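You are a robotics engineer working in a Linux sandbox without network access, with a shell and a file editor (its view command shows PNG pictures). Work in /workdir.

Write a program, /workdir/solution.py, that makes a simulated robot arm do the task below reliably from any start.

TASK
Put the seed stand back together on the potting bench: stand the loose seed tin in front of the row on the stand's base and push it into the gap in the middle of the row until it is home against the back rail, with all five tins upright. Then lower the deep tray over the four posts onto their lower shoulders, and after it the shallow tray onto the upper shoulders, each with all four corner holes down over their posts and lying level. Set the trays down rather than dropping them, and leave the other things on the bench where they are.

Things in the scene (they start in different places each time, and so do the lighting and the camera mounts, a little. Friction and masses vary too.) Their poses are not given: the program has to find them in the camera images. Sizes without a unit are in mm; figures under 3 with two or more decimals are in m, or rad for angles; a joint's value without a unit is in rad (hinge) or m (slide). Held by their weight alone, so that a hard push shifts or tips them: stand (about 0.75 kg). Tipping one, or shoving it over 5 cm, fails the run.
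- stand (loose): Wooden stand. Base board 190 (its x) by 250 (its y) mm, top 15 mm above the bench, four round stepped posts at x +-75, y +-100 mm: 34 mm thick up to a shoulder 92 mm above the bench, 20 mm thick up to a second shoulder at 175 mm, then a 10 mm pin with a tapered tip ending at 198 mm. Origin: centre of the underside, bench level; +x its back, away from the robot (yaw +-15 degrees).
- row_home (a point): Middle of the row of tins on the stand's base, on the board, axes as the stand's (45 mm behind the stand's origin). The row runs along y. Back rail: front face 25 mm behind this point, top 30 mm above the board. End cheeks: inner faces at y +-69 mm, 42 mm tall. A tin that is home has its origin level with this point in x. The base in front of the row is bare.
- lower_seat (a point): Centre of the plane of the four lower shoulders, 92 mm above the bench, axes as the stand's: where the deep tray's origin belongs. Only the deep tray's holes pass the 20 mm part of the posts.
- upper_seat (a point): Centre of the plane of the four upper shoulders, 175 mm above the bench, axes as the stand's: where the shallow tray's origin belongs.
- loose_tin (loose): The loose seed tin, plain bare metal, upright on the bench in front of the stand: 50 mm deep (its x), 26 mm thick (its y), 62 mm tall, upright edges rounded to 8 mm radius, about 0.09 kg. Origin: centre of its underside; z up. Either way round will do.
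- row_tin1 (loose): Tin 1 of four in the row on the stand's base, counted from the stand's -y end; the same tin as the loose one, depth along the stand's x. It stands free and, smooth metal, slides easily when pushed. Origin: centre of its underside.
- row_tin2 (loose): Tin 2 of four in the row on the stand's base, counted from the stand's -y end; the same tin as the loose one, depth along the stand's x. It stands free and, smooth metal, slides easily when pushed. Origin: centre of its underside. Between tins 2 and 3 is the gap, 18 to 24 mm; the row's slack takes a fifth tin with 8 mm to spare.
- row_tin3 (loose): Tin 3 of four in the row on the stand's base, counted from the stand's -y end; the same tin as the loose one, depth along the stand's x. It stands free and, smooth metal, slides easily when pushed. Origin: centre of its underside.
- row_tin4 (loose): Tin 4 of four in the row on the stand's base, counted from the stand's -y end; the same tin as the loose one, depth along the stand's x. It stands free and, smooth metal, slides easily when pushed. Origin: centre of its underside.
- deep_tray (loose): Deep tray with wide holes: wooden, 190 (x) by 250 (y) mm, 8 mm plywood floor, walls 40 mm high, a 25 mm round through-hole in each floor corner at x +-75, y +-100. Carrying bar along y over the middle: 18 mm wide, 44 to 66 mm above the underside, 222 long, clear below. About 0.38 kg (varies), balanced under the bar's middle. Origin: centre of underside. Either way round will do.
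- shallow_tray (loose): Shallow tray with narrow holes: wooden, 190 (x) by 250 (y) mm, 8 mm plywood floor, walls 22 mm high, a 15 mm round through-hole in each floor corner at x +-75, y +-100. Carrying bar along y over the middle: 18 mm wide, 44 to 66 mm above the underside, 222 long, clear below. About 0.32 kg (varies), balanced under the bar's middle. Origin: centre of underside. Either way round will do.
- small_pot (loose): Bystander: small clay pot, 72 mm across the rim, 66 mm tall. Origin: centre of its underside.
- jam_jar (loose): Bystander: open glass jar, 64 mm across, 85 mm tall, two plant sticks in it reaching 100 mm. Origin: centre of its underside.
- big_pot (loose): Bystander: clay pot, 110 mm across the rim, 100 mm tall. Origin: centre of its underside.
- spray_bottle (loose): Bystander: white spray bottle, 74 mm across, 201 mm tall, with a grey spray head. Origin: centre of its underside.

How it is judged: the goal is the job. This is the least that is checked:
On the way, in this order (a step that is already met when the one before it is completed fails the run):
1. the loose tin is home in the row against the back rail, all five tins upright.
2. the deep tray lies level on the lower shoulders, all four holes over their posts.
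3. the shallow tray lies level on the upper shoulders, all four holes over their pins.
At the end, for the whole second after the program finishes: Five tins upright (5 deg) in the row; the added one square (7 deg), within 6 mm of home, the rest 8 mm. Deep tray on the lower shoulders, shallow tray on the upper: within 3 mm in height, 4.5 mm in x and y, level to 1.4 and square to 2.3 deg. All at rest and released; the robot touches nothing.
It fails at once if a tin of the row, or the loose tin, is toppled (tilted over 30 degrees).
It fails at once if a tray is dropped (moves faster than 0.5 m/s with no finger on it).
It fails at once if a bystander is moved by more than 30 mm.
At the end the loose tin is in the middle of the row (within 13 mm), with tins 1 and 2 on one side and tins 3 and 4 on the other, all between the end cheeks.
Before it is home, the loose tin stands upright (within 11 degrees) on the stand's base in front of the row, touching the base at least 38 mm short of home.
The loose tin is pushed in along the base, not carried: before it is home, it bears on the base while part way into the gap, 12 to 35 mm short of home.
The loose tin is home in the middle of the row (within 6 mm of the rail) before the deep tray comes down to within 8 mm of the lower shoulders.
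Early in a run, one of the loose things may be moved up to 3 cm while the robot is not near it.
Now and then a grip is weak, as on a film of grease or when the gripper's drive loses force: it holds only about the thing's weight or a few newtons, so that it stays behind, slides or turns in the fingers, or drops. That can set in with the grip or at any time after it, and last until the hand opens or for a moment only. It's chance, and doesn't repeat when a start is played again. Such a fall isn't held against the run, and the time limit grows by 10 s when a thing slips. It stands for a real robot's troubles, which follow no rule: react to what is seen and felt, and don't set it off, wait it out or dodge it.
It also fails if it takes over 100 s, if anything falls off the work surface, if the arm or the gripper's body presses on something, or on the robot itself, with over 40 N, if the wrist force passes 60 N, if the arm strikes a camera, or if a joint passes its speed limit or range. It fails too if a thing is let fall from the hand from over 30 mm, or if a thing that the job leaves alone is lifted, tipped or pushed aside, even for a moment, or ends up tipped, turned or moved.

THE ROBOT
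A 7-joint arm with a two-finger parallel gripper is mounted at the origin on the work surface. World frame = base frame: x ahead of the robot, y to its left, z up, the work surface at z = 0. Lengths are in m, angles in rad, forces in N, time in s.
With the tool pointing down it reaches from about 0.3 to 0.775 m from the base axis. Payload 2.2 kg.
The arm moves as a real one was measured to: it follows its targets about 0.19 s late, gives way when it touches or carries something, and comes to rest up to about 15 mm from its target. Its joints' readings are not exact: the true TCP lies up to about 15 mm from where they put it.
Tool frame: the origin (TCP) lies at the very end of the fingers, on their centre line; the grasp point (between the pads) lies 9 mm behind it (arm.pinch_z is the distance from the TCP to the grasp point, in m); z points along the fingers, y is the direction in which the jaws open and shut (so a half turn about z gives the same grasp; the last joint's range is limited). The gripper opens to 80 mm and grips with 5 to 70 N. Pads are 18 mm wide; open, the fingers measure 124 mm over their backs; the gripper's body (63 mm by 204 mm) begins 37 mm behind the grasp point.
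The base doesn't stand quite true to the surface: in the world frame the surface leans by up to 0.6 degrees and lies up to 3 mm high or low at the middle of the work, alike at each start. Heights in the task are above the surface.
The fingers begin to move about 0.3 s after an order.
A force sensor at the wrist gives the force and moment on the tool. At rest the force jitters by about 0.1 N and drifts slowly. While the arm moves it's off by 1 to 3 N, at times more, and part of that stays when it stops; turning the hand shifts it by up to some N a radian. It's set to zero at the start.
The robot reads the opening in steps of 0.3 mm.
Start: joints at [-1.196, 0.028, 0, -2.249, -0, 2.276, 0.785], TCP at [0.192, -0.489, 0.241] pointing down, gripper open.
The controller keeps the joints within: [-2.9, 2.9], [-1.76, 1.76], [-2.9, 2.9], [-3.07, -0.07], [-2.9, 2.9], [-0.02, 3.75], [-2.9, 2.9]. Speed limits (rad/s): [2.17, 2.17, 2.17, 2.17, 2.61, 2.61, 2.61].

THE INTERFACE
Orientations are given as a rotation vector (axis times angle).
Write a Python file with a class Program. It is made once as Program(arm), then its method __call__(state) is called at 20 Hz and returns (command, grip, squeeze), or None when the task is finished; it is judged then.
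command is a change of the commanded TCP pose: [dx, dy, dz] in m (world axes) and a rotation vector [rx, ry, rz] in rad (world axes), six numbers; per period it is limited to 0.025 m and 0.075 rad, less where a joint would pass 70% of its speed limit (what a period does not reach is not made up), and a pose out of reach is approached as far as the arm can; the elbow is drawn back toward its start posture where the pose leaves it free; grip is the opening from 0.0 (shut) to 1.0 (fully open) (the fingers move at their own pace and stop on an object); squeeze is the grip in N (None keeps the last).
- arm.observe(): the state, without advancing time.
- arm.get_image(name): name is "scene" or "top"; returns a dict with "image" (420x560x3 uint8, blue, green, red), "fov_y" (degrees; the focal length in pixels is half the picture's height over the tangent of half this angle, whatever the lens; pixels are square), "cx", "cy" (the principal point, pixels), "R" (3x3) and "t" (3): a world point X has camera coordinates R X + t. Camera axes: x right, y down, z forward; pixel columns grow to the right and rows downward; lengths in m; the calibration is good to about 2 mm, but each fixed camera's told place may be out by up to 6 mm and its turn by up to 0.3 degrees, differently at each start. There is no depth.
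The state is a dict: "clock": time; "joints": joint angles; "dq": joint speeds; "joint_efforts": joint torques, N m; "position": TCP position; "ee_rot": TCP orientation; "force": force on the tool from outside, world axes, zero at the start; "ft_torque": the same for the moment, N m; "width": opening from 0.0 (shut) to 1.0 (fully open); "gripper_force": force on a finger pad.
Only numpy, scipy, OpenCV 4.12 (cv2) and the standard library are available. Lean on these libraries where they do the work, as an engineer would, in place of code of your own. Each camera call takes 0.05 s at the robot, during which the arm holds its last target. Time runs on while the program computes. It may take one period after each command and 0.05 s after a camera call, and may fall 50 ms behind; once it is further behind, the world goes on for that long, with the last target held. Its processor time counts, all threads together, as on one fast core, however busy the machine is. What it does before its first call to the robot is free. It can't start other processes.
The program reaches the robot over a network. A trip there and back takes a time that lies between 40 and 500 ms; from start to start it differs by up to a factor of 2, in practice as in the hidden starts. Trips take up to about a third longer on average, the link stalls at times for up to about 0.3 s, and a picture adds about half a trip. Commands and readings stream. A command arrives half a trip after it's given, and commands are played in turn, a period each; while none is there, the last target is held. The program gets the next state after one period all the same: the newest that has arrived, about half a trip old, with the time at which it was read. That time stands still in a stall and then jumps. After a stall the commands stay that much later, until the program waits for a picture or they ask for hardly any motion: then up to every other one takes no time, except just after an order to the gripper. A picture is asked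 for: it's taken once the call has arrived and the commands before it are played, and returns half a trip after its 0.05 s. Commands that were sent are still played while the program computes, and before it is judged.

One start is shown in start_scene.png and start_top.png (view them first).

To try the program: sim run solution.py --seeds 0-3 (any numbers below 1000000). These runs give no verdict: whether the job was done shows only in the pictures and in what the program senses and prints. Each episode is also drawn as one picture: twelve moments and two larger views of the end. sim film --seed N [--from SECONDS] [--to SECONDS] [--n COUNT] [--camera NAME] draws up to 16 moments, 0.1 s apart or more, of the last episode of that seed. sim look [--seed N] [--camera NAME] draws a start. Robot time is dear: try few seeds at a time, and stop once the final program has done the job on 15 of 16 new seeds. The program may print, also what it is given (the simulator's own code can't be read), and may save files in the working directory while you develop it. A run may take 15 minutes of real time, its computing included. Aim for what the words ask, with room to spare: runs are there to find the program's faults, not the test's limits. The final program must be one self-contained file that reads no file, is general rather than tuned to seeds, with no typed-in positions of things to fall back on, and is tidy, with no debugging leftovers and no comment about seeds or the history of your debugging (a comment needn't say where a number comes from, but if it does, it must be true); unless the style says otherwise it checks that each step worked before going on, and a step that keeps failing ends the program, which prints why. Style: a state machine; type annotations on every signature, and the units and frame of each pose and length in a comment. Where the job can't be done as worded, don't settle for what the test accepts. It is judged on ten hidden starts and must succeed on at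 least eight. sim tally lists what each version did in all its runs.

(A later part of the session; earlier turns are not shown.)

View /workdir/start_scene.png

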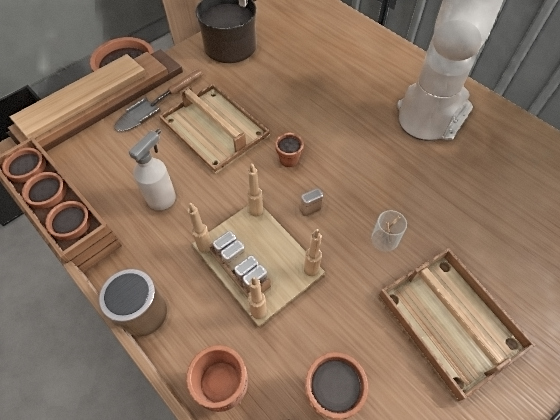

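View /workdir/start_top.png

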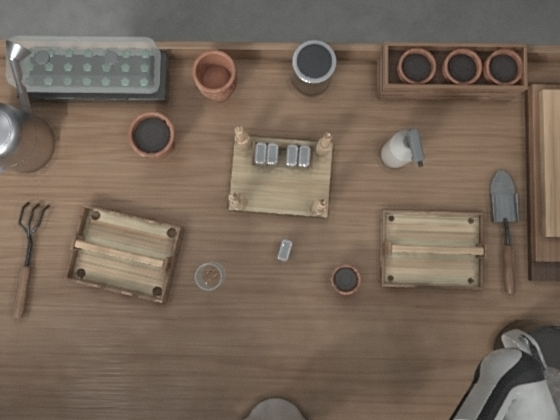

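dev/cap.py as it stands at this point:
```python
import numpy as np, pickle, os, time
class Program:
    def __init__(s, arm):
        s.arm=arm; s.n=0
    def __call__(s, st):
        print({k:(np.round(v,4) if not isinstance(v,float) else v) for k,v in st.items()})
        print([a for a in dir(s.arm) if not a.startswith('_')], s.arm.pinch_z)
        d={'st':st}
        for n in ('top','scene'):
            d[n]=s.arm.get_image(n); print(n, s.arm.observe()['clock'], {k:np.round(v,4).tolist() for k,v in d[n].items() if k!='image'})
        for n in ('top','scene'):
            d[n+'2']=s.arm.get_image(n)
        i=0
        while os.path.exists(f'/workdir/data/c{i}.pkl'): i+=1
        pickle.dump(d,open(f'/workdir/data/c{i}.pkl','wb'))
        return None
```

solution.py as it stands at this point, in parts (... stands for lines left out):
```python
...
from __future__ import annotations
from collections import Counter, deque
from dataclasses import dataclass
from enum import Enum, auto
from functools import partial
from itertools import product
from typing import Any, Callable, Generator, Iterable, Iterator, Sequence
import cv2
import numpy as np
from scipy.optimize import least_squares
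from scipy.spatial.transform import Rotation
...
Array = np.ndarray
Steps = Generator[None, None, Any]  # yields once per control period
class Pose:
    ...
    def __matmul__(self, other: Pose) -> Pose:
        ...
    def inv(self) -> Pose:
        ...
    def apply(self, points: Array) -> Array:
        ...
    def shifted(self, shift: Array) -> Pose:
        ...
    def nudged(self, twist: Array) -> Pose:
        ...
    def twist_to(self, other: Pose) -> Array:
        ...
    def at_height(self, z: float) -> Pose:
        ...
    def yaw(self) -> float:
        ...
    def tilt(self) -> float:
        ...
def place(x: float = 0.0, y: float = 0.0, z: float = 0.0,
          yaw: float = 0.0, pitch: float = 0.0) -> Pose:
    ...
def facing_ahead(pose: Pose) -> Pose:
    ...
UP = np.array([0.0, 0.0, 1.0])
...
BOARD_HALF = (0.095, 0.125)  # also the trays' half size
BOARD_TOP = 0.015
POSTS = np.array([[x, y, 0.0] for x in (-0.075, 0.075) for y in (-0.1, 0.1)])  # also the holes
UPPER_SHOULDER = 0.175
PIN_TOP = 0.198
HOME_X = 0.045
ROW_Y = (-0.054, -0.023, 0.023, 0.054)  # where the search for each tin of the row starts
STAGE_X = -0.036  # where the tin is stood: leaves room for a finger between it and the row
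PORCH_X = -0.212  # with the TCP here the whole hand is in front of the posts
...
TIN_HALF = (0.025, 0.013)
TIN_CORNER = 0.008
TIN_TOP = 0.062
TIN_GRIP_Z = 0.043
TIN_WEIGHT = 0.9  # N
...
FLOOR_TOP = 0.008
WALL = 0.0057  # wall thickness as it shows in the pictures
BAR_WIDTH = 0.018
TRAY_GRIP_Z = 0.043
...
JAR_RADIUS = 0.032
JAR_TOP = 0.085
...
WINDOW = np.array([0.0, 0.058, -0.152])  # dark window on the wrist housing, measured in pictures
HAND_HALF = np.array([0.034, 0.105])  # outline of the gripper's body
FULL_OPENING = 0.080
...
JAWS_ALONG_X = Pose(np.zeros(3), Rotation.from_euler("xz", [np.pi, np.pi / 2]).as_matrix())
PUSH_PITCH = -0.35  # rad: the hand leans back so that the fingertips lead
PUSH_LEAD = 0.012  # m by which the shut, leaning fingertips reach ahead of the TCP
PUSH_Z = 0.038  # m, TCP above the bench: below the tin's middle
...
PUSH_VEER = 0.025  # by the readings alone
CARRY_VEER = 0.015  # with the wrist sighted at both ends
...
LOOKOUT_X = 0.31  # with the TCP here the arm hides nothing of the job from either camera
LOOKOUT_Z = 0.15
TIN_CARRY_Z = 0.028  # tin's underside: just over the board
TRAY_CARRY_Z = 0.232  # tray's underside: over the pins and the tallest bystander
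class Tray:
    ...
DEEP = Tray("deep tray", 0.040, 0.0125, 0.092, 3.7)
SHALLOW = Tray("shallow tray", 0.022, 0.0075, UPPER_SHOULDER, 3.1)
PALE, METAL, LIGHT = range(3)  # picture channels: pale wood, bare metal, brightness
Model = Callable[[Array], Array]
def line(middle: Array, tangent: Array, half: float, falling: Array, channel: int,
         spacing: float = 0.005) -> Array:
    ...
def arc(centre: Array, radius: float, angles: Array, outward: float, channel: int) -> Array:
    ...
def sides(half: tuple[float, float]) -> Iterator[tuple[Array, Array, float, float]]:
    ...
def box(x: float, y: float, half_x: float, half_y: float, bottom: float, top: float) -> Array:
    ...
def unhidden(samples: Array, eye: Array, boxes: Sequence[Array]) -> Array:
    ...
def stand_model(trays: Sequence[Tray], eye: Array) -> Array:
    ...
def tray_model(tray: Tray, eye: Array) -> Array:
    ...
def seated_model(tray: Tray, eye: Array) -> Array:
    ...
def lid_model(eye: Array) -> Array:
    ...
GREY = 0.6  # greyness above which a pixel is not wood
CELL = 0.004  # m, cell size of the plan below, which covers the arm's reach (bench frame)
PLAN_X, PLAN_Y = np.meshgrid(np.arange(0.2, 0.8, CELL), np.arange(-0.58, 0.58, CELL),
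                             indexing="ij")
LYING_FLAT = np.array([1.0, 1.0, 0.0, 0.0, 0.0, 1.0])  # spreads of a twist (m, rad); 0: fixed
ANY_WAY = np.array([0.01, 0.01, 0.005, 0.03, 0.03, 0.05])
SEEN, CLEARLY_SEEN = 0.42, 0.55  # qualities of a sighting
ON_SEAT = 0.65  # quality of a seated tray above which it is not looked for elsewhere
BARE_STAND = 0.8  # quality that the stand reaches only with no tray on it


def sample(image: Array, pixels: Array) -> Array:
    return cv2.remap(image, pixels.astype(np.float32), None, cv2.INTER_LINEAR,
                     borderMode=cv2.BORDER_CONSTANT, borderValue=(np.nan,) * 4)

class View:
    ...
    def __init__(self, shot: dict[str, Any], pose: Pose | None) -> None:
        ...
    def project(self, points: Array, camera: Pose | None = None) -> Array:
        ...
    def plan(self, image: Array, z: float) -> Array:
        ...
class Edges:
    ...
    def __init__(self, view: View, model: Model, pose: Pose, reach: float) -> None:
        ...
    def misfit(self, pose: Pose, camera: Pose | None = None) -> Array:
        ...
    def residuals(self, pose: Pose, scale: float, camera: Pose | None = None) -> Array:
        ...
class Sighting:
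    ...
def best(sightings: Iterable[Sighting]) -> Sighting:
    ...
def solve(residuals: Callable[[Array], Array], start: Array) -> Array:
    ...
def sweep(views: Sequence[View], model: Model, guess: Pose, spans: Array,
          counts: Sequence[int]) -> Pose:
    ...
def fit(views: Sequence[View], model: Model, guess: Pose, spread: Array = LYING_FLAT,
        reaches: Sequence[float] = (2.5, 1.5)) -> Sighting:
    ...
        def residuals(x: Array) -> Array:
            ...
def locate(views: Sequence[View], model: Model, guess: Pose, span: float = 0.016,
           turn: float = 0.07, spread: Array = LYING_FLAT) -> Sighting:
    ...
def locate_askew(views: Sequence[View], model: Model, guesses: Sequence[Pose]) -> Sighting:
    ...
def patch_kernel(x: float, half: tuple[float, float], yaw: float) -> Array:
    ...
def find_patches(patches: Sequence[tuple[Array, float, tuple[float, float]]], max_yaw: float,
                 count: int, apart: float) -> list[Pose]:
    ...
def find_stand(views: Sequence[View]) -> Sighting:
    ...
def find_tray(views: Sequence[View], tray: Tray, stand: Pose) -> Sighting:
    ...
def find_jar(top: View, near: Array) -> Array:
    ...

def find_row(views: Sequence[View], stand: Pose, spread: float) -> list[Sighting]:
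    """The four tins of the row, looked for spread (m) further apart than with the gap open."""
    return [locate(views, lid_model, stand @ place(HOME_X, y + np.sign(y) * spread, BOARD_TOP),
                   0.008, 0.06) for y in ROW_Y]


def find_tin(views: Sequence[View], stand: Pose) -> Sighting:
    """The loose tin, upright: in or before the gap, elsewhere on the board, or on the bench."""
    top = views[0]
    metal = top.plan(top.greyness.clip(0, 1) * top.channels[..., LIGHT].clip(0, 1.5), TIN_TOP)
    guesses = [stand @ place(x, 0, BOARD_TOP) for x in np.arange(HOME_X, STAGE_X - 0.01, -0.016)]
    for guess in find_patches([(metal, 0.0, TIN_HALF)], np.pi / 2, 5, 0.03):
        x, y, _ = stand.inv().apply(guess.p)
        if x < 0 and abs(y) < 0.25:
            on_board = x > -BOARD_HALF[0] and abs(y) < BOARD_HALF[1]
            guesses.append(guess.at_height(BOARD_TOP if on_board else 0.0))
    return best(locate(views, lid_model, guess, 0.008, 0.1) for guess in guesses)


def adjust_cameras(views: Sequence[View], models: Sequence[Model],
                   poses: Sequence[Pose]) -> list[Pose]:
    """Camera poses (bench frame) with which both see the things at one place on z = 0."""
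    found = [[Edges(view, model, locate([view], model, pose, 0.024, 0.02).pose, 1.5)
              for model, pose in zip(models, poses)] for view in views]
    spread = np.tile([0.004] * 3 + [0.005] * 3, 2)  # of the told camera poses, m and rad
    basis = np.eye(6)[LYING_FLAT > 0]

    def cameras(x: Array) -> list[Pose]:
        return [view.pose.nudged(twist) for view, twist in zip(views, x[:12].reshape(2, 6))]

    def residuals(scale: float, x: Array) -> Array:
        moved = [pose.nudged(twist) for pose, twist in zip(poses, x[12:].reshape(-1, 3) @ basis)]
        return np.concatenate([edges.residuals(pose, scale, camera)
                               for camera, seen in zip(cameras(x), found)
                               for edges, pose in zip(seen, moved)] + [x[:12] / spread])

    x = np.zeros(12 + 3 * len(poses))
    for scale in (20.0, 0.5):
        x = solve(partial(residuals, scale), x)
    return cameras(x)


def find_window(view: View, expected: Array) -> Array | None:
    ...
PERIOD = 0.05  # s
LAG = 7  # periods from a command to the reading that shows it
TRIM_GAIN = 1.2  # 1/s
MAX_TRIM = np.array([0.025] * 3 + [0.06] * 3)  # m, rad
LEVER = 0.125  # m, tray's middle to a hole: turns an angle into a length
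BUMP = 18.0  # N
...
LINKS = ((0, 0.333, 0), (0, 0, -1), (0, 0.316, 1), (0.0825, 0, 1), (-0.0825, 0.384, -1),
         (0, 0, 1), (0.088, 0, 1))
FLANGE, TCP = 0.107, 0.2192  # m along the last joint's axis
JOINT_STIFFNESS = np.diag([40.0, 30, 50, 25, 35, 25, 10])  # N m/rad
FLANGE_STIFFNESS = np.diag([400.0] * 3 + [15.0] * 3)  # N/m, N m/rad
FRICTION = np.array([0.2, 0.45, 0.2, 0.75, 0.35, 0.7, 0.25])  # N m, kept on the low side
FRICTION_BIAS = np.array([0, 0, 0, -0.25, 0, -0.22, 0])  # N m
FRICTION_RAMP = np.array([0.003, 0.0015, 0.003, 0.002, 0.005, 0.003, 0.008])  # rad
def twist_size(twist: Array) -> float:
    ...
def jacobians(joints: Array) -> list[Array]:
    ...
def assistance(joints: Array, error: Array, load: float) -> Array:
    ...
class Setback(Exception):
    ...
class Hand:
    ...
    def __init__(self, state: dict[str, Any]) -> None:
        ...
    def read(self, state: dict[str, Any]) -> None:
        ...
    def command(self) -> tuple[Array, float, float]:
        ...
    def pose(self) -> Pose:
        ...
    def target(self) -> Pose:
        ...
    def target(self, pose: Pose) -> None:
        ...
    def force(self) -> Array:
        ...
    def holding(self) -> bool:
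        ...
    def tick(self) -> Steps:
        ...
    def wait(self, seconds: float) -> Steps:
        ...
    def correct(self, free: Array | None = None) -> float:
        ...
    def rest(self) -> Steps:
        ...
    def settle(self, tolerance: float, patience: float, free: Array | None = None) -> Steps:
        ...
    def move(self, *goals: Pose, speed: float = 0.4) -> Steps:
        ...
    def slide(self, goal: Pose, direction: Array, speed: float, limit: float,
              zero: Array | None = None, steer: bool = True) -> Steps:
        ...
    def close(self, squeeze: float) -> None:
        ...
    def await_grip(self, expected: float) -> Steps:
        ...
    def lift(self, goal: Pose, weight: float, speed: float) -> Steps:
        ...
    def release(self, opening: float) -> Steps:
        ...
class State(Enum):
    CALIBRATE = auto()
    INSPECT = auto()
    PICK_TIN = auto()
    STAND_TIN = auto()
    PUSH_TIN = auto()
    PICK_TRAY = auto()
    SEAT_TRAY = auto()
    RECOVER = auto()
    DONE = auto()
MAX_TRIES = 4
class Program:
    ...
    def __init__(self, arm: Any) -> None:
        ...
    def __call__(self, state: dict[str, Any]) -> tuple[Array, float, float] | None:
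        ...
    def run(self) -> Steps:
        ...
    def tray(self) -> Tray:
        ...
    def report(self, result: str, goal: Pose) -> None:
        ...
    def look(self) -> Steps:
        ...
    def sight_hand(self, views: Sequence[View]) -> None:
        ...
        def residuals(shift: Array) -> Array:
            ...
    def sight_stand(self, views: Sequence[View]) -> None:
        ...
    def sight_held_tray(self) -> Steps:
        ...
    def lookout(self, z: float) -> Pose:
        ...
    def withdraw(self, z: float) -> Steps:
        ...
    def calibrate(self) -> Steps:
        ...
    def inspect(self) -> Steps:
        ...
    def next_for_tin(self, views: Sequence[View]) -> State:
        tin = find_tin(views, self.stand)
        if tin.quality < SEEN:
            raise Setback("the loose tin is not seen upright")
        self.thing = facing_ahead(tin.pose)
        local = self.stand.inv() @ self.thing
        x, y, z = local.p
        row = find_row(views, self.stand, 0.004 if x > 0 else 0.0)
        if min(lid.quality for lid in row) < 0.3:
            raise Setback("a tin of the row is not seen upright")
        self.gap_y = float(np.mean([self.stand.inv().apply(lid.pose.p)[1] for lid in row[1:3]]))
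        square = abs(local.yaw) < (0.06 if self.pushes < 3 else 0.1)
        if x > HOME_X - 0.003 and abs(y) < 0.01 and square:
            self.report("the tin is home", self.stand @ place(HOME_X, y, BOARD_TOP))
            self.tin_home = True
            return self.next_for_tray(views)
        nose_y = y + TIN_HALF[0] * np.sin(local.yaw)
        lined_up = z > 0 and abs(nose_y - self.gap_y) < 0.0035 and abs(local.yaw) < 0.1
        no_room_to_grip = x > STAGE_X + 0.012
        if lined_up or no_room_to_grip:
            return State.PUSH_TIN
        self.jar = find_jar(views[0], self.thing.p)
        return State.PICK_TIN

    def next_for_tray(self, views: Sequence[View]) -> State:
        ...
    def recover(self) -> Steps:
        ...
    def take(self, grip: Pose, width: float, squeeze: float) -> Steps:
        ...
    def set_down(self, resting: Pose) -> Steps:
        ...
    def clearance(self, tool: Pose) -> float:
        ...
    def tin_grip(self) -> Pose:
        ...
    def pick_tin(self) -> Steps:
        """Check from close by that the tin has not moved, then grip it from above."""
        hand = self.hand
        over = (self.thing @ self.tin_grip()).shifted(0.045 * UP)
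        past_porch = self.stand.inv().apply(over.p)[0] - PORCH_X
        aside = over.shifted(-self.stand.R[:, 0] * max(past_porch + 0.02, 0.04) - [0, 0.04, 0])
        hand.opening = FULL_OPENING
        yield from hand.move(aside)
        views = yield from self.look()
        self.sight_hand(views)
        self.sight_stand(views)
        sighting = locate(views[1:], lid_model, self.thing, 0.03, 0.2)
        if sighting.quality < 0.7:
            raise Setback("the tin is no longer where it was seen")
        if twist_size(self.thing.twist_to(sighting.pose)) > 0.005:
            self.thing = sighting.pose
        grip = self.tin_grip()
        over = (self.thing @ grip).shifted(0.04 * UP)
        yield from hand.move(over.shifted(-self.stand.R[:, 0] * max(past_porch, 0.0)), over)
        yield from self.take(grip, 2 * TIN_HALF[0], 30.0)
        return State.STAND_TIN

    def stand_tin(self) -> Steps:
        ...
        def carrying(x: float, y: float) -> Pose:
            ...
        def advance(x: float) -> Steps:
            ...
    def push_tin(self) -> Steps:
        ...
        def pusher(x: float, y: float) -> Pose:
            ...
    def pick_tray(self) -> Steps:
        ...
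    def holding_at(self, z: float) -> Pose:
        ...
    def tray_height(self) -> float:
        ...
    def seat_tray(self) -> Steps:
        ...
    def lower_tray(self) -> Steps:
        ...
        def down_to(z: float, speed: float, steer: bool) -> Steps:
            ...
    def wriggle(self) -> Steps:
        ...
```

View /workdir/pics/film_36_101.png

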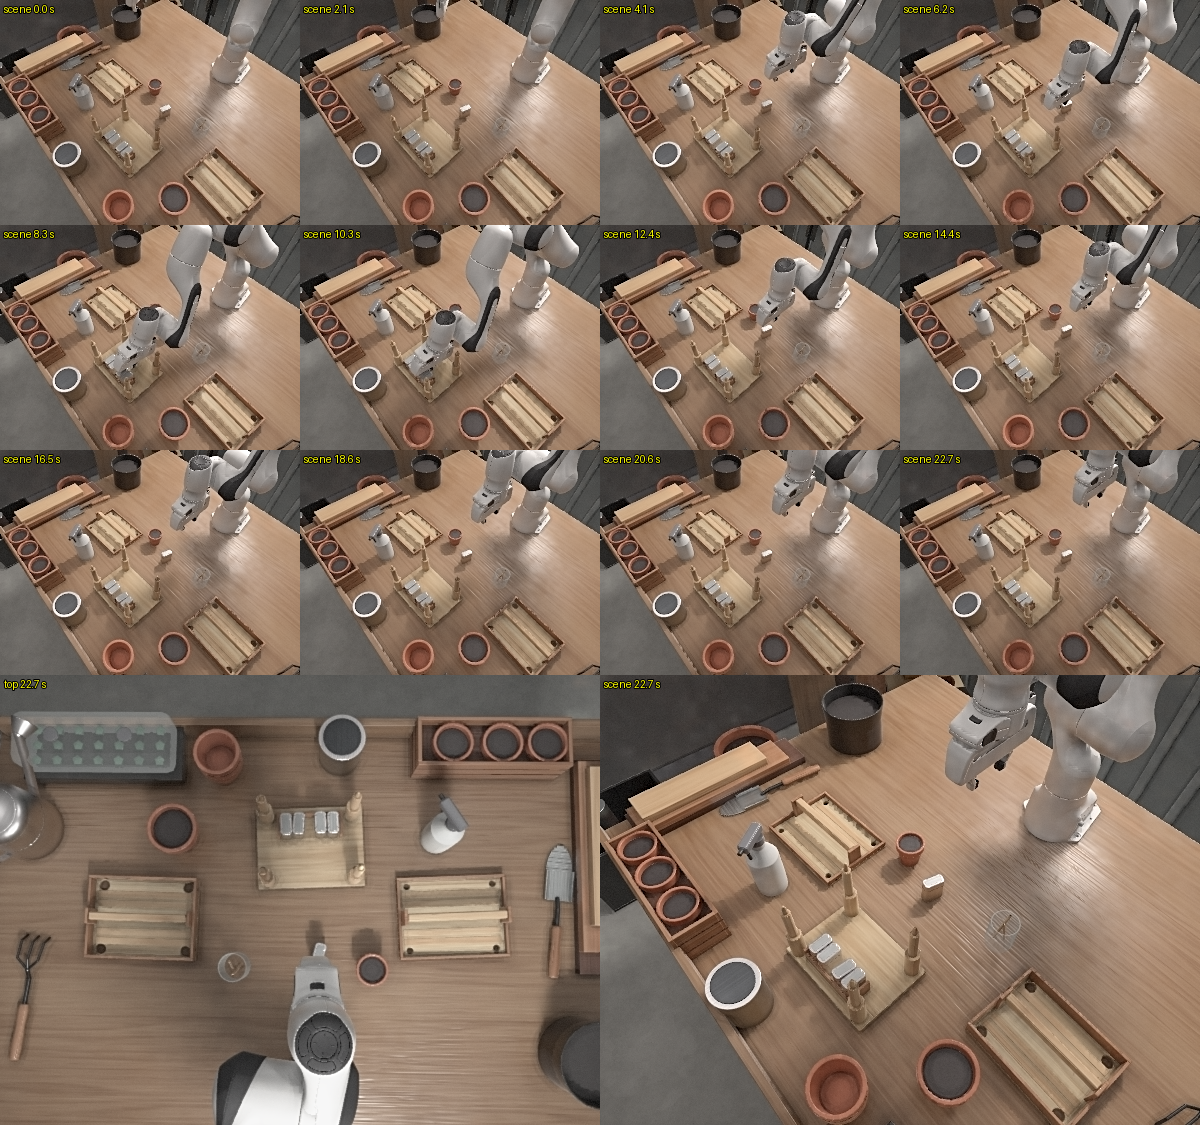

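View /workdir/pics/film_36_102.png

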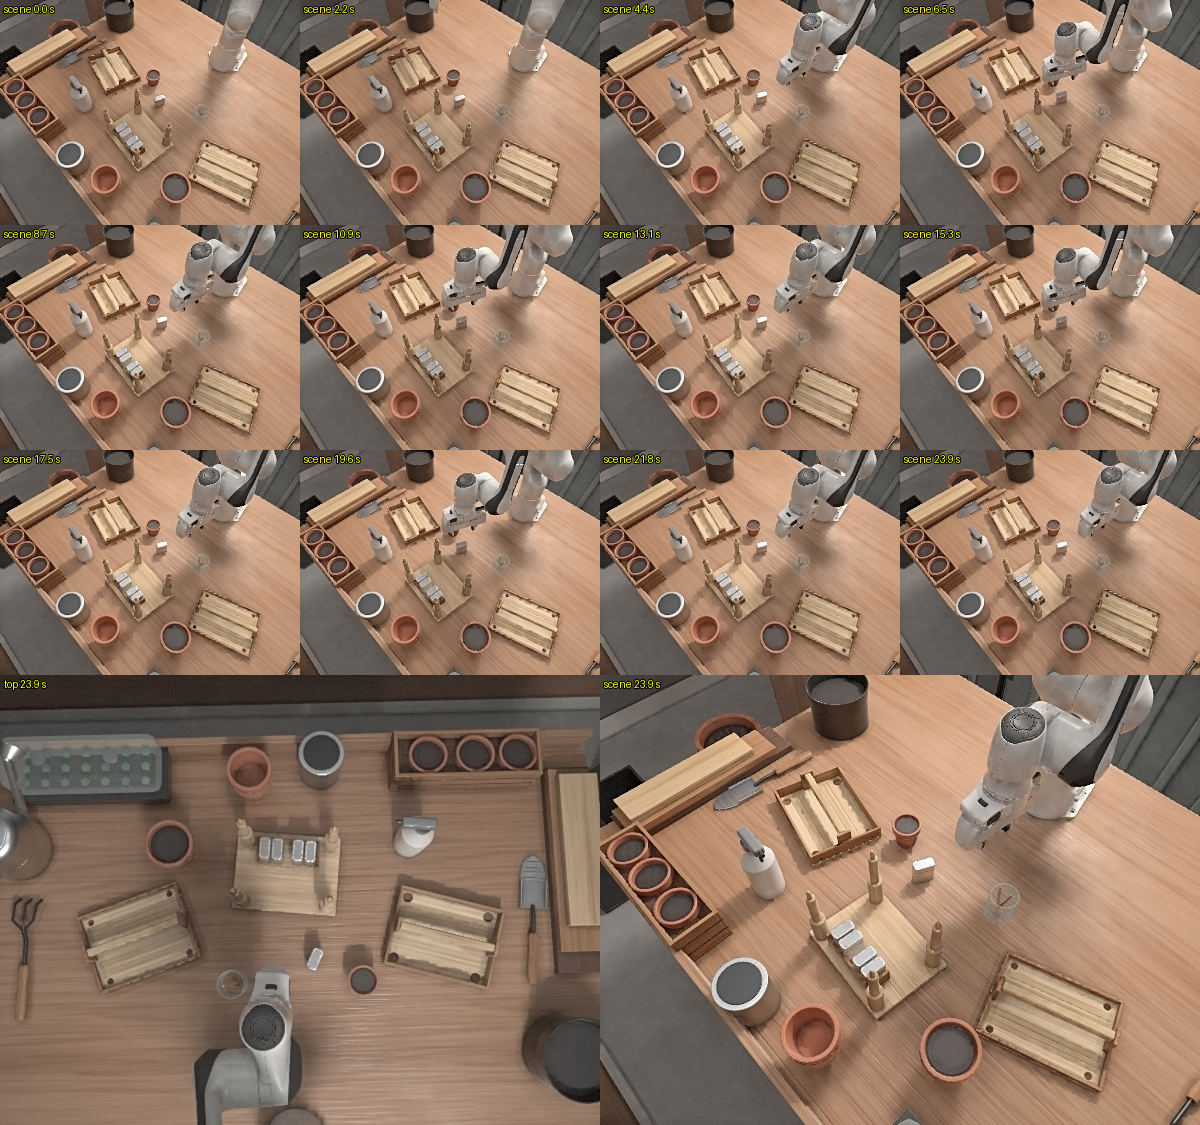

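```bash
cd /workdir && cat dev/cap.py; cat > dev/t18.py <<'E'
exec(open('dev/ld.py').read())
for i in range(12):
    d=pickle.load(open(f'data/c{i}.pkl','rb'))
    if i==0: print(type(d), d.keys() if isinstance(d,dict) else len(d))
    try: vs=[View(d[n],None) for n in('top','scene')]
    except Exception as e: print(e); break
    st=find_stand(vs[:1]); t=find_tin(vs[:1],st.pose); j=find_jar(vs[0],t.pose.p)
    print(i,f6(st.pose)[[0,1,5]],'tin',f6(t.pose)[[0,1,5]],f6(st.pose.inv()@t.pose)[[0,1,5]],round(t.quality,2),'jar',j[:2]*1e3,'cams',vs[0].pose.p*1e3,vs[1].pose.p*1e3)
E
python3 dev/t18.py
```

```text
import numpy as np, pickle, os, time
class Program:
    def __init__(s, arm):
        s.arm=arm; s.n=0
    def __call__(s, st):
        print({k:(np.round(v,4) if not isinstance(v,float) else v) for k,v in st.items()})
        print([a for a in dir(s.arm) if not a.startswith('_')], s.arm.pinch_z)
        d={'st':st}
        for n in ('top','scene'):
            d[n]=s.arm.get_image(n); print(n, s.arm.observe()['clock'], {k:np.round(v,4).tolist() for k,v in d[n].items() if k!='image'})
        for n in ('top','scene'):
            d[n+'2']=s.arm.get_image(n)
        i=0
        while os.path.exists(f'/workdir/data/c{i}.pkl'): i+=1
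        pickle.dump(d,open(f'/workdir/data/c{i}.pkl','wb'))
        return None
<class 'dict'> dict_keys(['st', 'top', 'scene', 'top2', 'scene2'])
0 [649.  -19.5 -14.1] tin [429.2 -51.    8.1] [-205.4  -84.1   22.2] 1.0 jar [ 380. -144.] cams [ 431.2  -16.1 1257.3] [838.1 346.  924.4]
1 [633.6  48.5  12.8] tin [429.6 -22.8  27.5] [-214.8  -24.3   14.7] 1.0 jar [364. 152.] cams [ 412.7   -5.9 1279. ] [841.4 322.4 887.6]
2 [635.1 -18.7 -11.8] tin [434.4   1.4  14.5] [-200.5  -21.3   26.2] 1.0 jar [ 380. -140.] cams [ 424.    10.5 1286. ] [856.8 353.5 909.3]
3 [623.7 -27.9   2.4] tin [425.1  62.6 -10.3] [-194.7   98.6  -12.6] 1.0 jar [ 380. -160.] cams [ 438.1   -5.5 1284.6] [856.7 336.7 911.5]
4 [655.3   3.9 -12.3] tin [433.5  65.  -21.5] [-229.7   12.7   -9.2] 0.98 jar [372. 148.] cams [ 415.3  -18.3 1280.1] [853.3 361.7 911.6]
5 [649.9  27.4  -6.5] tin [432.2 -31.6 -25.5] [-209.6  -83.3  -18.9] 1.0 jar [ 368. -152.] cams [ 424.5    5.3 1268.8] [844.6 333.1 911.8]
6 [639.5 -15.3  -3.7] tin [432.6 -53.8   0.8] [-203.9  -51.9    4.5] 1.0 jar [ 380. -148.] cams [ 451.4  -20.6 1271.2] [840.  338.4 917.4]
7 [645.5  34.8  -7.8] tin [428.9 -48.9 -25.3] [-203.1 -112.3  -17.5] 1.0 jar [364. 152.] cams [ 411.9  -14.8 1261.8] [830.5 330.6 886.5]
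8 [631.5  38.5   8.3] tin [437.  -53.8 -12.4] [-205.8  -63.2  -20.7] 1.0 jar [376. 152.] cams [ 444.1    2.5 1275.5] [870.2 344.6 885.7]
9 [660.5 -17.2   7.8] tin [435.5  41.6  26.7] [-215.    88.7   18.9] 0.95 jar [388. 136.] cams [ 424.    -6.3 1283.1] [845.7 353.  897.2]
10 [657.5 -23.9 -10.2] tin [428.4  51.3  26.3] [-238.7   33.4   36.5] 1.0 jar [368. 144.] cams [ 450.5  -13.5 1287.6] [841.6 351.  908.8]
11 [617.4  -0.4 -13.3] tin [432.7 -42.2  -1.1] [-170.1  -83.3   12.3] 1.0 jar [360. 156.] cams [ 420.6  -13.8 1288.9] [832.9 362.4 909.5]
```

```bash
cd /workdir && cat > dev/short.py <<'E'

_P2=Program
class Program(_P2):
    stop=False
    def look(s):
        v=yield from super().look()
        if _L['state']=='calibrate': s.v0=v
        if _L['state']=='pick_tin': s.stop=True
        return v
    def next_for_tin(s,views):
        t=find_tin(s.v0,s.stand); g=locate(views[1:],lid_model,t.pose,.03,.2)
        s.thing=facing_ahead(g.pose if g.quality>.7 else t.pose); s.jar=find_jar(views[0],s.thing.p); return State.PICK_TIN
    def run(s):
        for _ in super().run():
            if s.stop: return
            yield
E
cat solution.py dev/wrap.py dev/short.py > dev/logged.py; sim run dev/logged.py --seeds 101-102 | grep -v peaks; sim run dev/logged.py --seeds 12-23 | grep -E "seed .*ran|saved|INSPECT|CALIB|hand|Trace|Error"
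```

```text
seed 101: ran (8.0 s, 0.62 s of it while the program computed)
  printed:
      5.0 inspect stand [659.2 -10.3   2.7] thing [-250.   -10.9    0.     0.     0.   -16.7] gap 0.0 -> PICK_TIN
    6.7 s, PICK_TIN: the tin is no longer where it was seen.
      6.7 RECOVER
    saved 16
seed 102: ran (8.45 s, 0.92 s of it while the program computed)
  printed:
      5.2 inspect stand [625.4   6.7  -5.7] thing [-202.3  -82.9    0.     0.     0.   -20. ] gap 0.0 -> PICK_TIN
    7.1 s, PICK_TIN: the tin is no longer where it was seen.
      7.1 RECOVER
    saved 17
seed 101 drawn, picture: /workdir/pics/film_38_101.png
seed 102 drawn, picture: /workdir/pics/film_38_102.png
2 run
seed 12: ran (8.6 s, 1.03 s of it while the program computed)
    saved 18
seed 13: ran (8.33 s, 0.77 s of it while the program computed)
    saved 21
seed 14: ran (8.27 s, 0.68 s of it while the program computed)
    saved 19
seed 15: ran (8.31 s, 0.59 s of it while the program computed)
    saved 20
seed 16: ran (8.05 s, 0.61 s of it while the program computed)
    saved 22
seed 17: ran (8.69 s, 0.73 s of it while the program computed)
    saved 23
seed 18: ran (8.54 s, 0.63 s of it while the program computed)
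    saved 25
seed 19: ran (8.34 s, 0.77 s of it while the program computed)
    saved 24
seed 20: ran (8.49 s, 0.97 s of it while the program computed)
    saved 26
seed 21: ran (8.5 s, 0.77 s of it while the program computed)
    saved 27
seed 22: ran (8.7 s, 0.73 s of it while the program computed)
    saved 28
seed 23: ran (8.41 s, 1.16 s of it while the program computed)
    saved 29
```

```bash
cd /workdir && cat > dev/t19.py <<'E'
exec(open('dev/ld.py').read())
rows=[]
for i in list(range(16,30))+[6,7,8,9,10,11,12,13]:
    L=looks(i); cal=[l for l in L if l[0]['state']=='calibrate'][-1]; ins=[l for l in L if l[0]['state']=='inspect'][0]; pk=[l for l in L if l[0]['state']=='pick_tin'][0]
    st=Pose(*pk[0]['stand']); t0=find_tin(cal[1],st); t1=find_tin(ins[1],st)
    s1=locate(ins[1][1:],lid_model,t0.pose,.03,.2); s2=locate(pk[1][1:],lid_model,s1.pose,.03,.2)
    d=lambda s:'%.2f %s'%(s.quality,f6(t0.pose.inv()@facing_ahead(s.pose))[[0,1,5]])
    print(i,f6(t0.pose)[[0,1,5]],'%.2f'%t0.quality,'| insp',d(t1),'| scene',d(s1),'| aside',d(s2))
    if i<30 and i>=16: rows.append(np.hstack([draw(v,lid_model,s1.pose,w=26,k=4) for v in (ins[1][0],ins[1][1],pk[1][1])]))
cv2.imwrite('pics/x.png',np.hstack([np.vstack(rows[:7]),np.vstack(rows[7:14])]))
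E
python3 dev/t19.py
```

View /workdir/pics/x.png

```text
16 [434.1 -16.2 -13.7] 1.00 | insp 0.53 [254.1  91.   24.5] | scene 1.00 [-19.4 -21.9  -0.3] | aside 0.62 [-19.7 -23.    0. ]
17 [438.  -50.8 -24.6] 0.97 | insp 0.91 [-17.7 -13.   -0.8] | scene 1.00 [-18.3 -13.4  -1.1] | aside 0.55 [-18.6 -14.4  -0.3]
18 [432.7  66.5  21.8] 0.97 | insp 0.99 [ 0.  -0.  -0.1] | scene 1.00 [ 0.2  0.3 -0.4] | aside 0.95 [0.2 0.4 0.1]
19 [428.7  56.5  -4.9] 0.99 | insp 0.99 [ 0.1  0.  -0.2] | scene 0.97 [-0.1 -0.1  0.2] | aside 0.95 [-0.2 -0.1  0.4]
20 [427.3  55.   27. ] 0.95 | insp 0.97 [-21.8 -15.6  -0.2] | scene 1.00 [-21.8 -15.6   0.3] | aside 0.57 [-21.7 -15.5   0.8]
21 [427.9  38.9   0.6] 0.97 | insp 1.00 [-0.1 -0.3  0.7] | scene 1.00 [-0.2 -0.1  0.9] | aside 0.88 [-0.2  0.5 -0. ]
22 [438.4 -28.2  -5.7] 1.00 | insp 1.00 [-2.3 29.4 -0.4] | scene 1.00 [-2.5 29.5 -0.3] | aside 1.00 [-2.8 29.7  0.2]
23 [426.5  -4.3  -2.2] 1.00 | insp 1.00 [0.1 0.  0. ] | scene 1.00 [-0.2 -0.2  0.1] | aside 0.55 [-0.7 -1.4  1.4]
24 [425.5 -56.9  -2. ] 1.00 | insp 1.00 [ 0.  -0.   0.2] | scene 1.00 [-0.4  0.  -0.1] | aside 0.97 [-0.8  0.1 -0.4]
25 [426.5  17.8 -28.6] 0.97 | insp 1.00 [ 0.1 -0.2  0. ] | scene 1.00 [ 0.3 -0.2 -0.4] | aside 0.72 [ 0.4  0.1 -0.3]
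26 [430.3  13.5 -21.1] 1.00 | insp 1.00 [-0.1 -0.   0.1] | scene 1.00 [-0.1 -0.3 -0.1] | aside 1.00 [-0.4 -0.4  0.2]
27 [431.5  21.6 -27.7] 0.99 | insp 0.97 [ 0.   0.  -0.1] | scene 0.93 [-0.2 -0.2 -0.4] | aside 0.70 [-0.1 -0.6 -0.8]
28 [425.7 -46.3   0.6] 1.00 | insp 0.93 [-10.3  12.1  -0. ] | scene 1.00 [-10.7  12.   -0.1] | aside 1.00 [-10.8  11.8   0.1]
29 [422.   19.7  19.9] 1.00 | insp 1.00 [-0.1 -0.   0. ] | scene 1.00 [ 0.  -0.1  0.3] | aside 0.78 [-0.  -0.8  2. ]
6 [433.   62.7 -21.3] 1.00 | insp 0.50 [0.5 0.2 0. ] | scene 1.00 [-13.8  11.4   0. ] | aside 0.85 [-13.9  11.5   0.2]
7 [434.3 -34.  -25.4] 1.00 | insp 1.00 [-0.  -0.1  0.2] | scene 1.00 [-0.3 -0.5  0.2] | aside 1.00 [-0.3 -0.2 -0. ]
8 [423.4  64.8 -10.7] 1.00 | insp 0.53 [ 0.2 -0.8  4.8] | scene 1.00 [-19.9  -3.4   0.4] | aside 1.00 [-19.9  -3.4   0.1]
9 [435.1 -54.6   1. ] 1.00 | insp 1.00 [ 0.  -0.1 -0.1] | scene 1.00 [-0.3 -0.6 -0.4] | aside 0.97 [-18.   -9.8  -1. ]
10 [439.  -51.8 -12.5] 1.00 | insp 1.00 [15.3  8.1  0.1] | scene 1.00 [15.4  8.   0.4] | aside 0.97 [15.2  8.   0.2]
11 [425.4 -47.1 -26.1] 1.00 | insp 1.00 [ 0.1 -0.   0.5] | scene 1.00 [-0.1 -0.3 -0.1] | aside 1.00 [-0.3 -0.3 -0.3]
12 [428.8  41.   27.2] 0.89 | insp 0.89 [-2.7 23.5  0.2] | scene 0.45 [12.4 24.3  0.6] | aside 0.80 [-2.9 23.9  1.6]
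13 [435.1 -54.6   1. ] 1.00 | insp 1.00 [ 0.  -0.  -0.1] | scene 1.00 [-0.3 -0.6 -0.4] | aside 1.00 [-18.   -9.8  -0.9]
```

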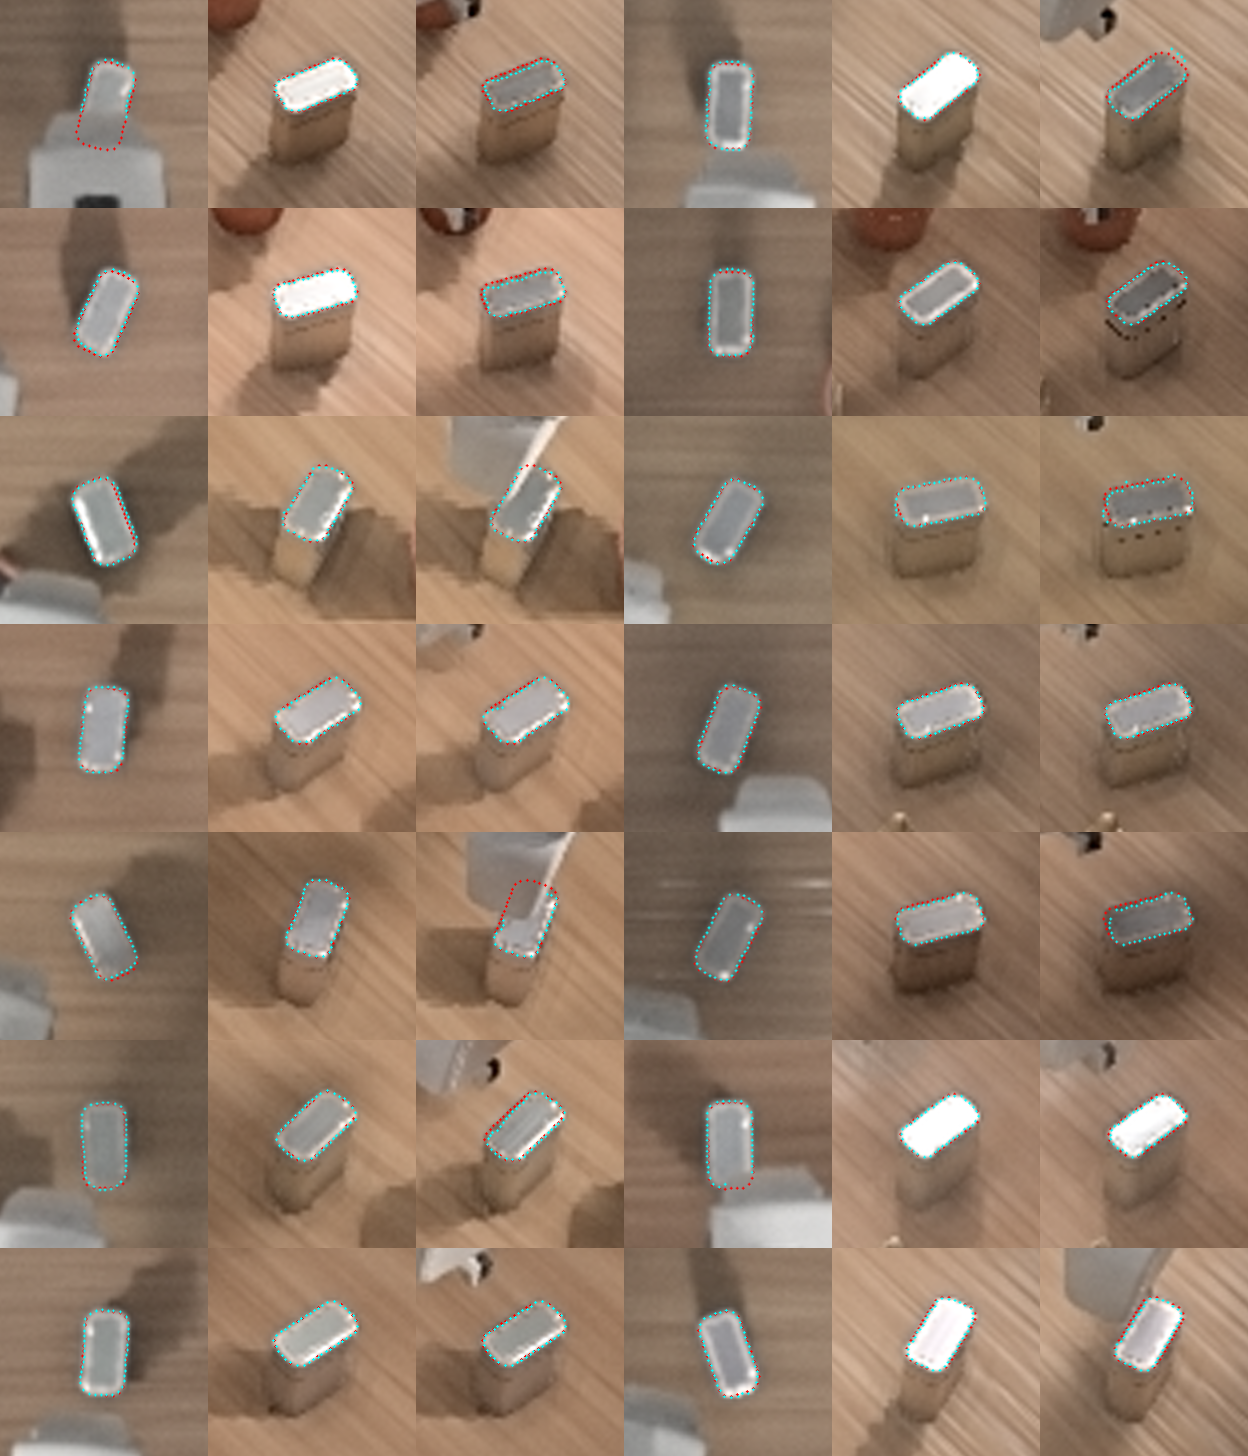

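```bash
cd /workdir && python3 - <<'E'
s=open('solution.py').read()
def rep(a,b):
    global s
    assert s.count(a)==1,a
    s=s.replace(a,b)
i=s.index('def find_tin('); j=s.index('def adjust_cameras')
s=s[:i]+'''def find_tin(views: Sequence[View], stand: Pose, pushed: bool) -> Sighting:
    """The loose tin, upright: on the bench, on the board or, once pushed, in the gap."""
    view = views[0]
    metal = view.plan(view.greyness.clip(0, 1) * view.channels[..., LIGHT].clip(0, 1.5), TIN_TOP)
    cells = stand.inv().apply(np.dstack([PLAN_X, PLAN_Y, np.zeros_like(PLAN_X)]))
    metal *= (cells[..., 0] < 0.01) & (abs(cells[..., 1]) < 0.25)
    guesses = [stand @ place(x, 0, BOARD_TOP)
               for x in np.arange(STAGE_X, HOME_X + 0.001 if pushed else STAGE_X + 0.001, 0.016)]
    for guess in find_patches([(metal, 0.0, TIN_HALF)], np.pi / 2, 5, 0.03):
        x, y, _ = stand.inv().apply(guess.p)
        on_board = x > -BOARD_HALF[0] and abs(y) < BOARD_HALF[1]
        guesses.append(guess.at_height(BOARD_TOP if on_board else 0.0))
    return best(locate(views, lid_model, guess, 0.008, 0.1) for guess in guesses)


def find_tin_again(views: Sequence[View], last: Pose) -> Sighting:
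    """The loose tin, within about 35 mm of its last pose (bench frame)."""
    return best(locate(views, lid_model, last @ place(x, y), 0.012, 0.15)
                for x, y in product((0, -0.024, 0.024), (0, -0.014, 0.014, -0.028, 0.028)))


'''+s[j:]
rep('''        tin = find_tin(views, self.stand)
        if tin.quality < SEEN:
''','''        tin = find_tin(views, self.stand, self.pushes > 0)
        if tin.quality < WHOLE_LID and not self.pushes:  # the hand may hide it from above
            tin = best((tin, find_tin(views[1:], self.stand, False)))
        if tin.quality < SEEN:
''')
rep('''BARE_STAND = 0.8  #''','''WHOLE_LID = 0.75  # quality of a tin's lid that is neither shaded nor partly hidden
BARE_STAND = 0.8  #''')
rep('''        sighting = locate(views[1:], lid_model, self.thing, 0.03, 0.2)
        if sighting.quality < 0.7:
            raise Setback("the tin is no longer where it was seen")
        if twist_size(self.thing.twist_to(sighting.pose)) > 0.005:
            self.thing = sighting.pose
''','''        sighting = find_tin_again(views[1:], self.thing)
        if np.linalg.norm(sighting.pose.p - self.thing.p) > 0.004:
            if sighting.quality > WHOLE_LID:
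                self.thing = sighting.pose
            elif self.thing_checked is False:
                raise Setback("the tin is no longer where it was seen")
''')
open('solution.py','w').write(s)
E
cat > dev/t20.py <<'E'
exec(open('dev/ld.py').read())
rng=np.random.default_rng(0)
for i in list(range(16,30))+[6,7,8,9,10,11,12]:
    L=looks(i); cal=[l for l in L if l[0]['state']=='calibrate'][-1]; ins=[l for l in L if l[0]['state']=='inspect'][0]; pk=[l for l in L if l[0]['state']=='pick_tin'][0]
    st=Pose(*pk[0]['stand']); t0=find_tin(cal[1],st,False); T=time.process_time(); t1=find_tin(ins[1],st,False); T1=time.process_time()-T
    s1=find_tin(ins[1][1:],st,False); T=time.process_time(); s2=find_tin_again(pk[1][1:],facing_ahead(s1.pose)); T2=time.process_time()-T
    d=lambda s:'%.2f %s'%(s.quality,f6(t0.pose.inv()@facing_ahead(s.pose))[[0,1,5]])
    bad=[]
    for k in range(20):
        a=rng.uniform(0,6.3); r=rng.uniform(.005,.03); g=find_tin_again(pk[1][1:],s2.pose.nudged(np.array([r*np.cos(a),r*np.sin(a),0,0,0,rng.uniform(-.05,.05)])))
        if np.linalg.norm(g.pose.p-s2.pose.p)>.003: bad.append(round(float(g.quality),2))
    print(i,'| insp',d(t1),'| scene',d(s1),'| aside',d(s2),'%.2f %.2f'%(T1,T2),bad)
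E
python3 dev/t20.py
```

```text
16 | insp 0.80 [-19.1 -21.6   0.4] | scene 1.00 [-19.4 -21.9  -0.3] | aside 0.62 [-19.7 -23.   -0. ] 0.16 0.11 []
17 | insp 0.91 [-17.7 -13.   -0.8] | scene 1.00 [-18.3 -13.5  -1.4] | aside 0.57 [-18.5 -14.4  -0.2] 0.21 0.10 []
18 | insp 0.99 [ 0.  -0.  -0.1] | scene 1.00 [ 0.2  0.3 -0.5] | aside 0.95 [0.2 0.4 0.2] 0.15 0.09 []
19 | insp 0.99 [ 0.1  0.  -0.2] | scene 0.97 [-0.1 -0.1  0.2] | aside 0.95 [-0.2 -0.1  0.6] 0.19 0.08 []
20 | insp 0.97 [-21.8 -15.6  -0.2] | scene 1.00 [-21.8 -15.6   0.3] | aside 0.60 [-21.8 -15.5   0.7] 0.14 0.08 []
21 | insp 1.00 [-0.1 -0.3  0.7] | scene 1.00 [-0.2 -0.1  0.8] | aside 0.88 [-0.1  0.5  0. ] 0.15 0.08 []
22 | insp 1.00 [-2.3 29.4 -0.4] | scene 1.00 [-2.5 29.5 -0.1] | aside 1.00 [-2.7 29.7  0.4] 0.14 0.08 []
23 | insp 1.00 [0.1 0.  0. ] | scene 1.00 [-0.2 -0.2  0.2] | aside 0.55 [-0.7 -1.4  1.4] 0.14 0.08 []
24 | insp 1.00 [ 0.  -0.   0.2] | scene 1.00 [-0.4  0.  -0.1] | aside 1.00 [-0.8  0.  -0.2] 0.16 0.13 []
25 | insp 1.00 [ 0.1 -0.2  0. ] | scene 1.00 [ 0.3 -0.2 -0.3] | aside 0.75 [ 0.5  0.1 -0.5] 0.16 0.10 []
26 | insp 1.00 [-0.1 -0.   0.1] | scene 1.00 [-0.2 -0.3  0.1] | aside 1.00 [-0.3 -0.4  0.2] 0.19 0.15 []
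27 | insp 0.97 [ 0.   0.  -0.1] | scene 0.93 [-0.3 -0.3 -0.6] | aside 0.70 [-0.1 -0.6 -0.7] 0.20 0.09 []
28 | insp 0.93 [-10.3  12.1  -0. ] | scene 1.00 [-10.7  11.9  -0.1] | aside 1.00 [-10.8  11.8   0. ] 0.14 0.13 []
29 | insp 1.00 [-0.1 -0.   0. ] | scene 1.00 [ 0.  -0.1  0.3] | aside 0.78 [-0.1 -0.8  1.9] 0.24 0.13 []
6 | insp 0.50 [0.5 0.2 0. ] | scene 1.00 [-13.8  11.4   0.2] | aside 0.85 [-13.9  11.5   0.1] 0.17 0.11 []
7 | insp 1.00 [-0.  -0.1  0.2] | scene 1.00 [-0.3 -0.5  0.3] | aside 1.00 [-0.3 -0.1  0.1] 0.21 0.15 []
8 | insp 0.53 [ 0.2 -0.8  4.8] | scene 1.00 [-19.9  -3.4   0.5] | aside 1.00 [-19.9  -3.4   0.1] 0.20 0.08 []
9 | insp 1.00 [ 0.  -0.1 -0.1] | scene 1.00 [-0.3 -0.6 -0.4] | aside 1.00 [-18.   -9.9  -0.1] 0.18 0.12 []
10 | insp 1.00 [15.3  8.1  0.1] | scene 1.00 [15.4  8.   0.3] | aside 0.97 [15.2  8.   0.2] 0.19 0.08 []
11 | insp 1.00 [ 0.1 -0.   0.5] | scene 1.00 [-0.1 -0.3  0. ] | aside 1.00 [-0.4 -0.3 -0.4] 0.18 0.11 []
12 | insp 0.89 [-2.7 23.5  0.2] | scene 0.90 [-2.6 24.   0.7] | aside 0.80 [-2.9 23.9  1.5] 0.19 0.09 []
```

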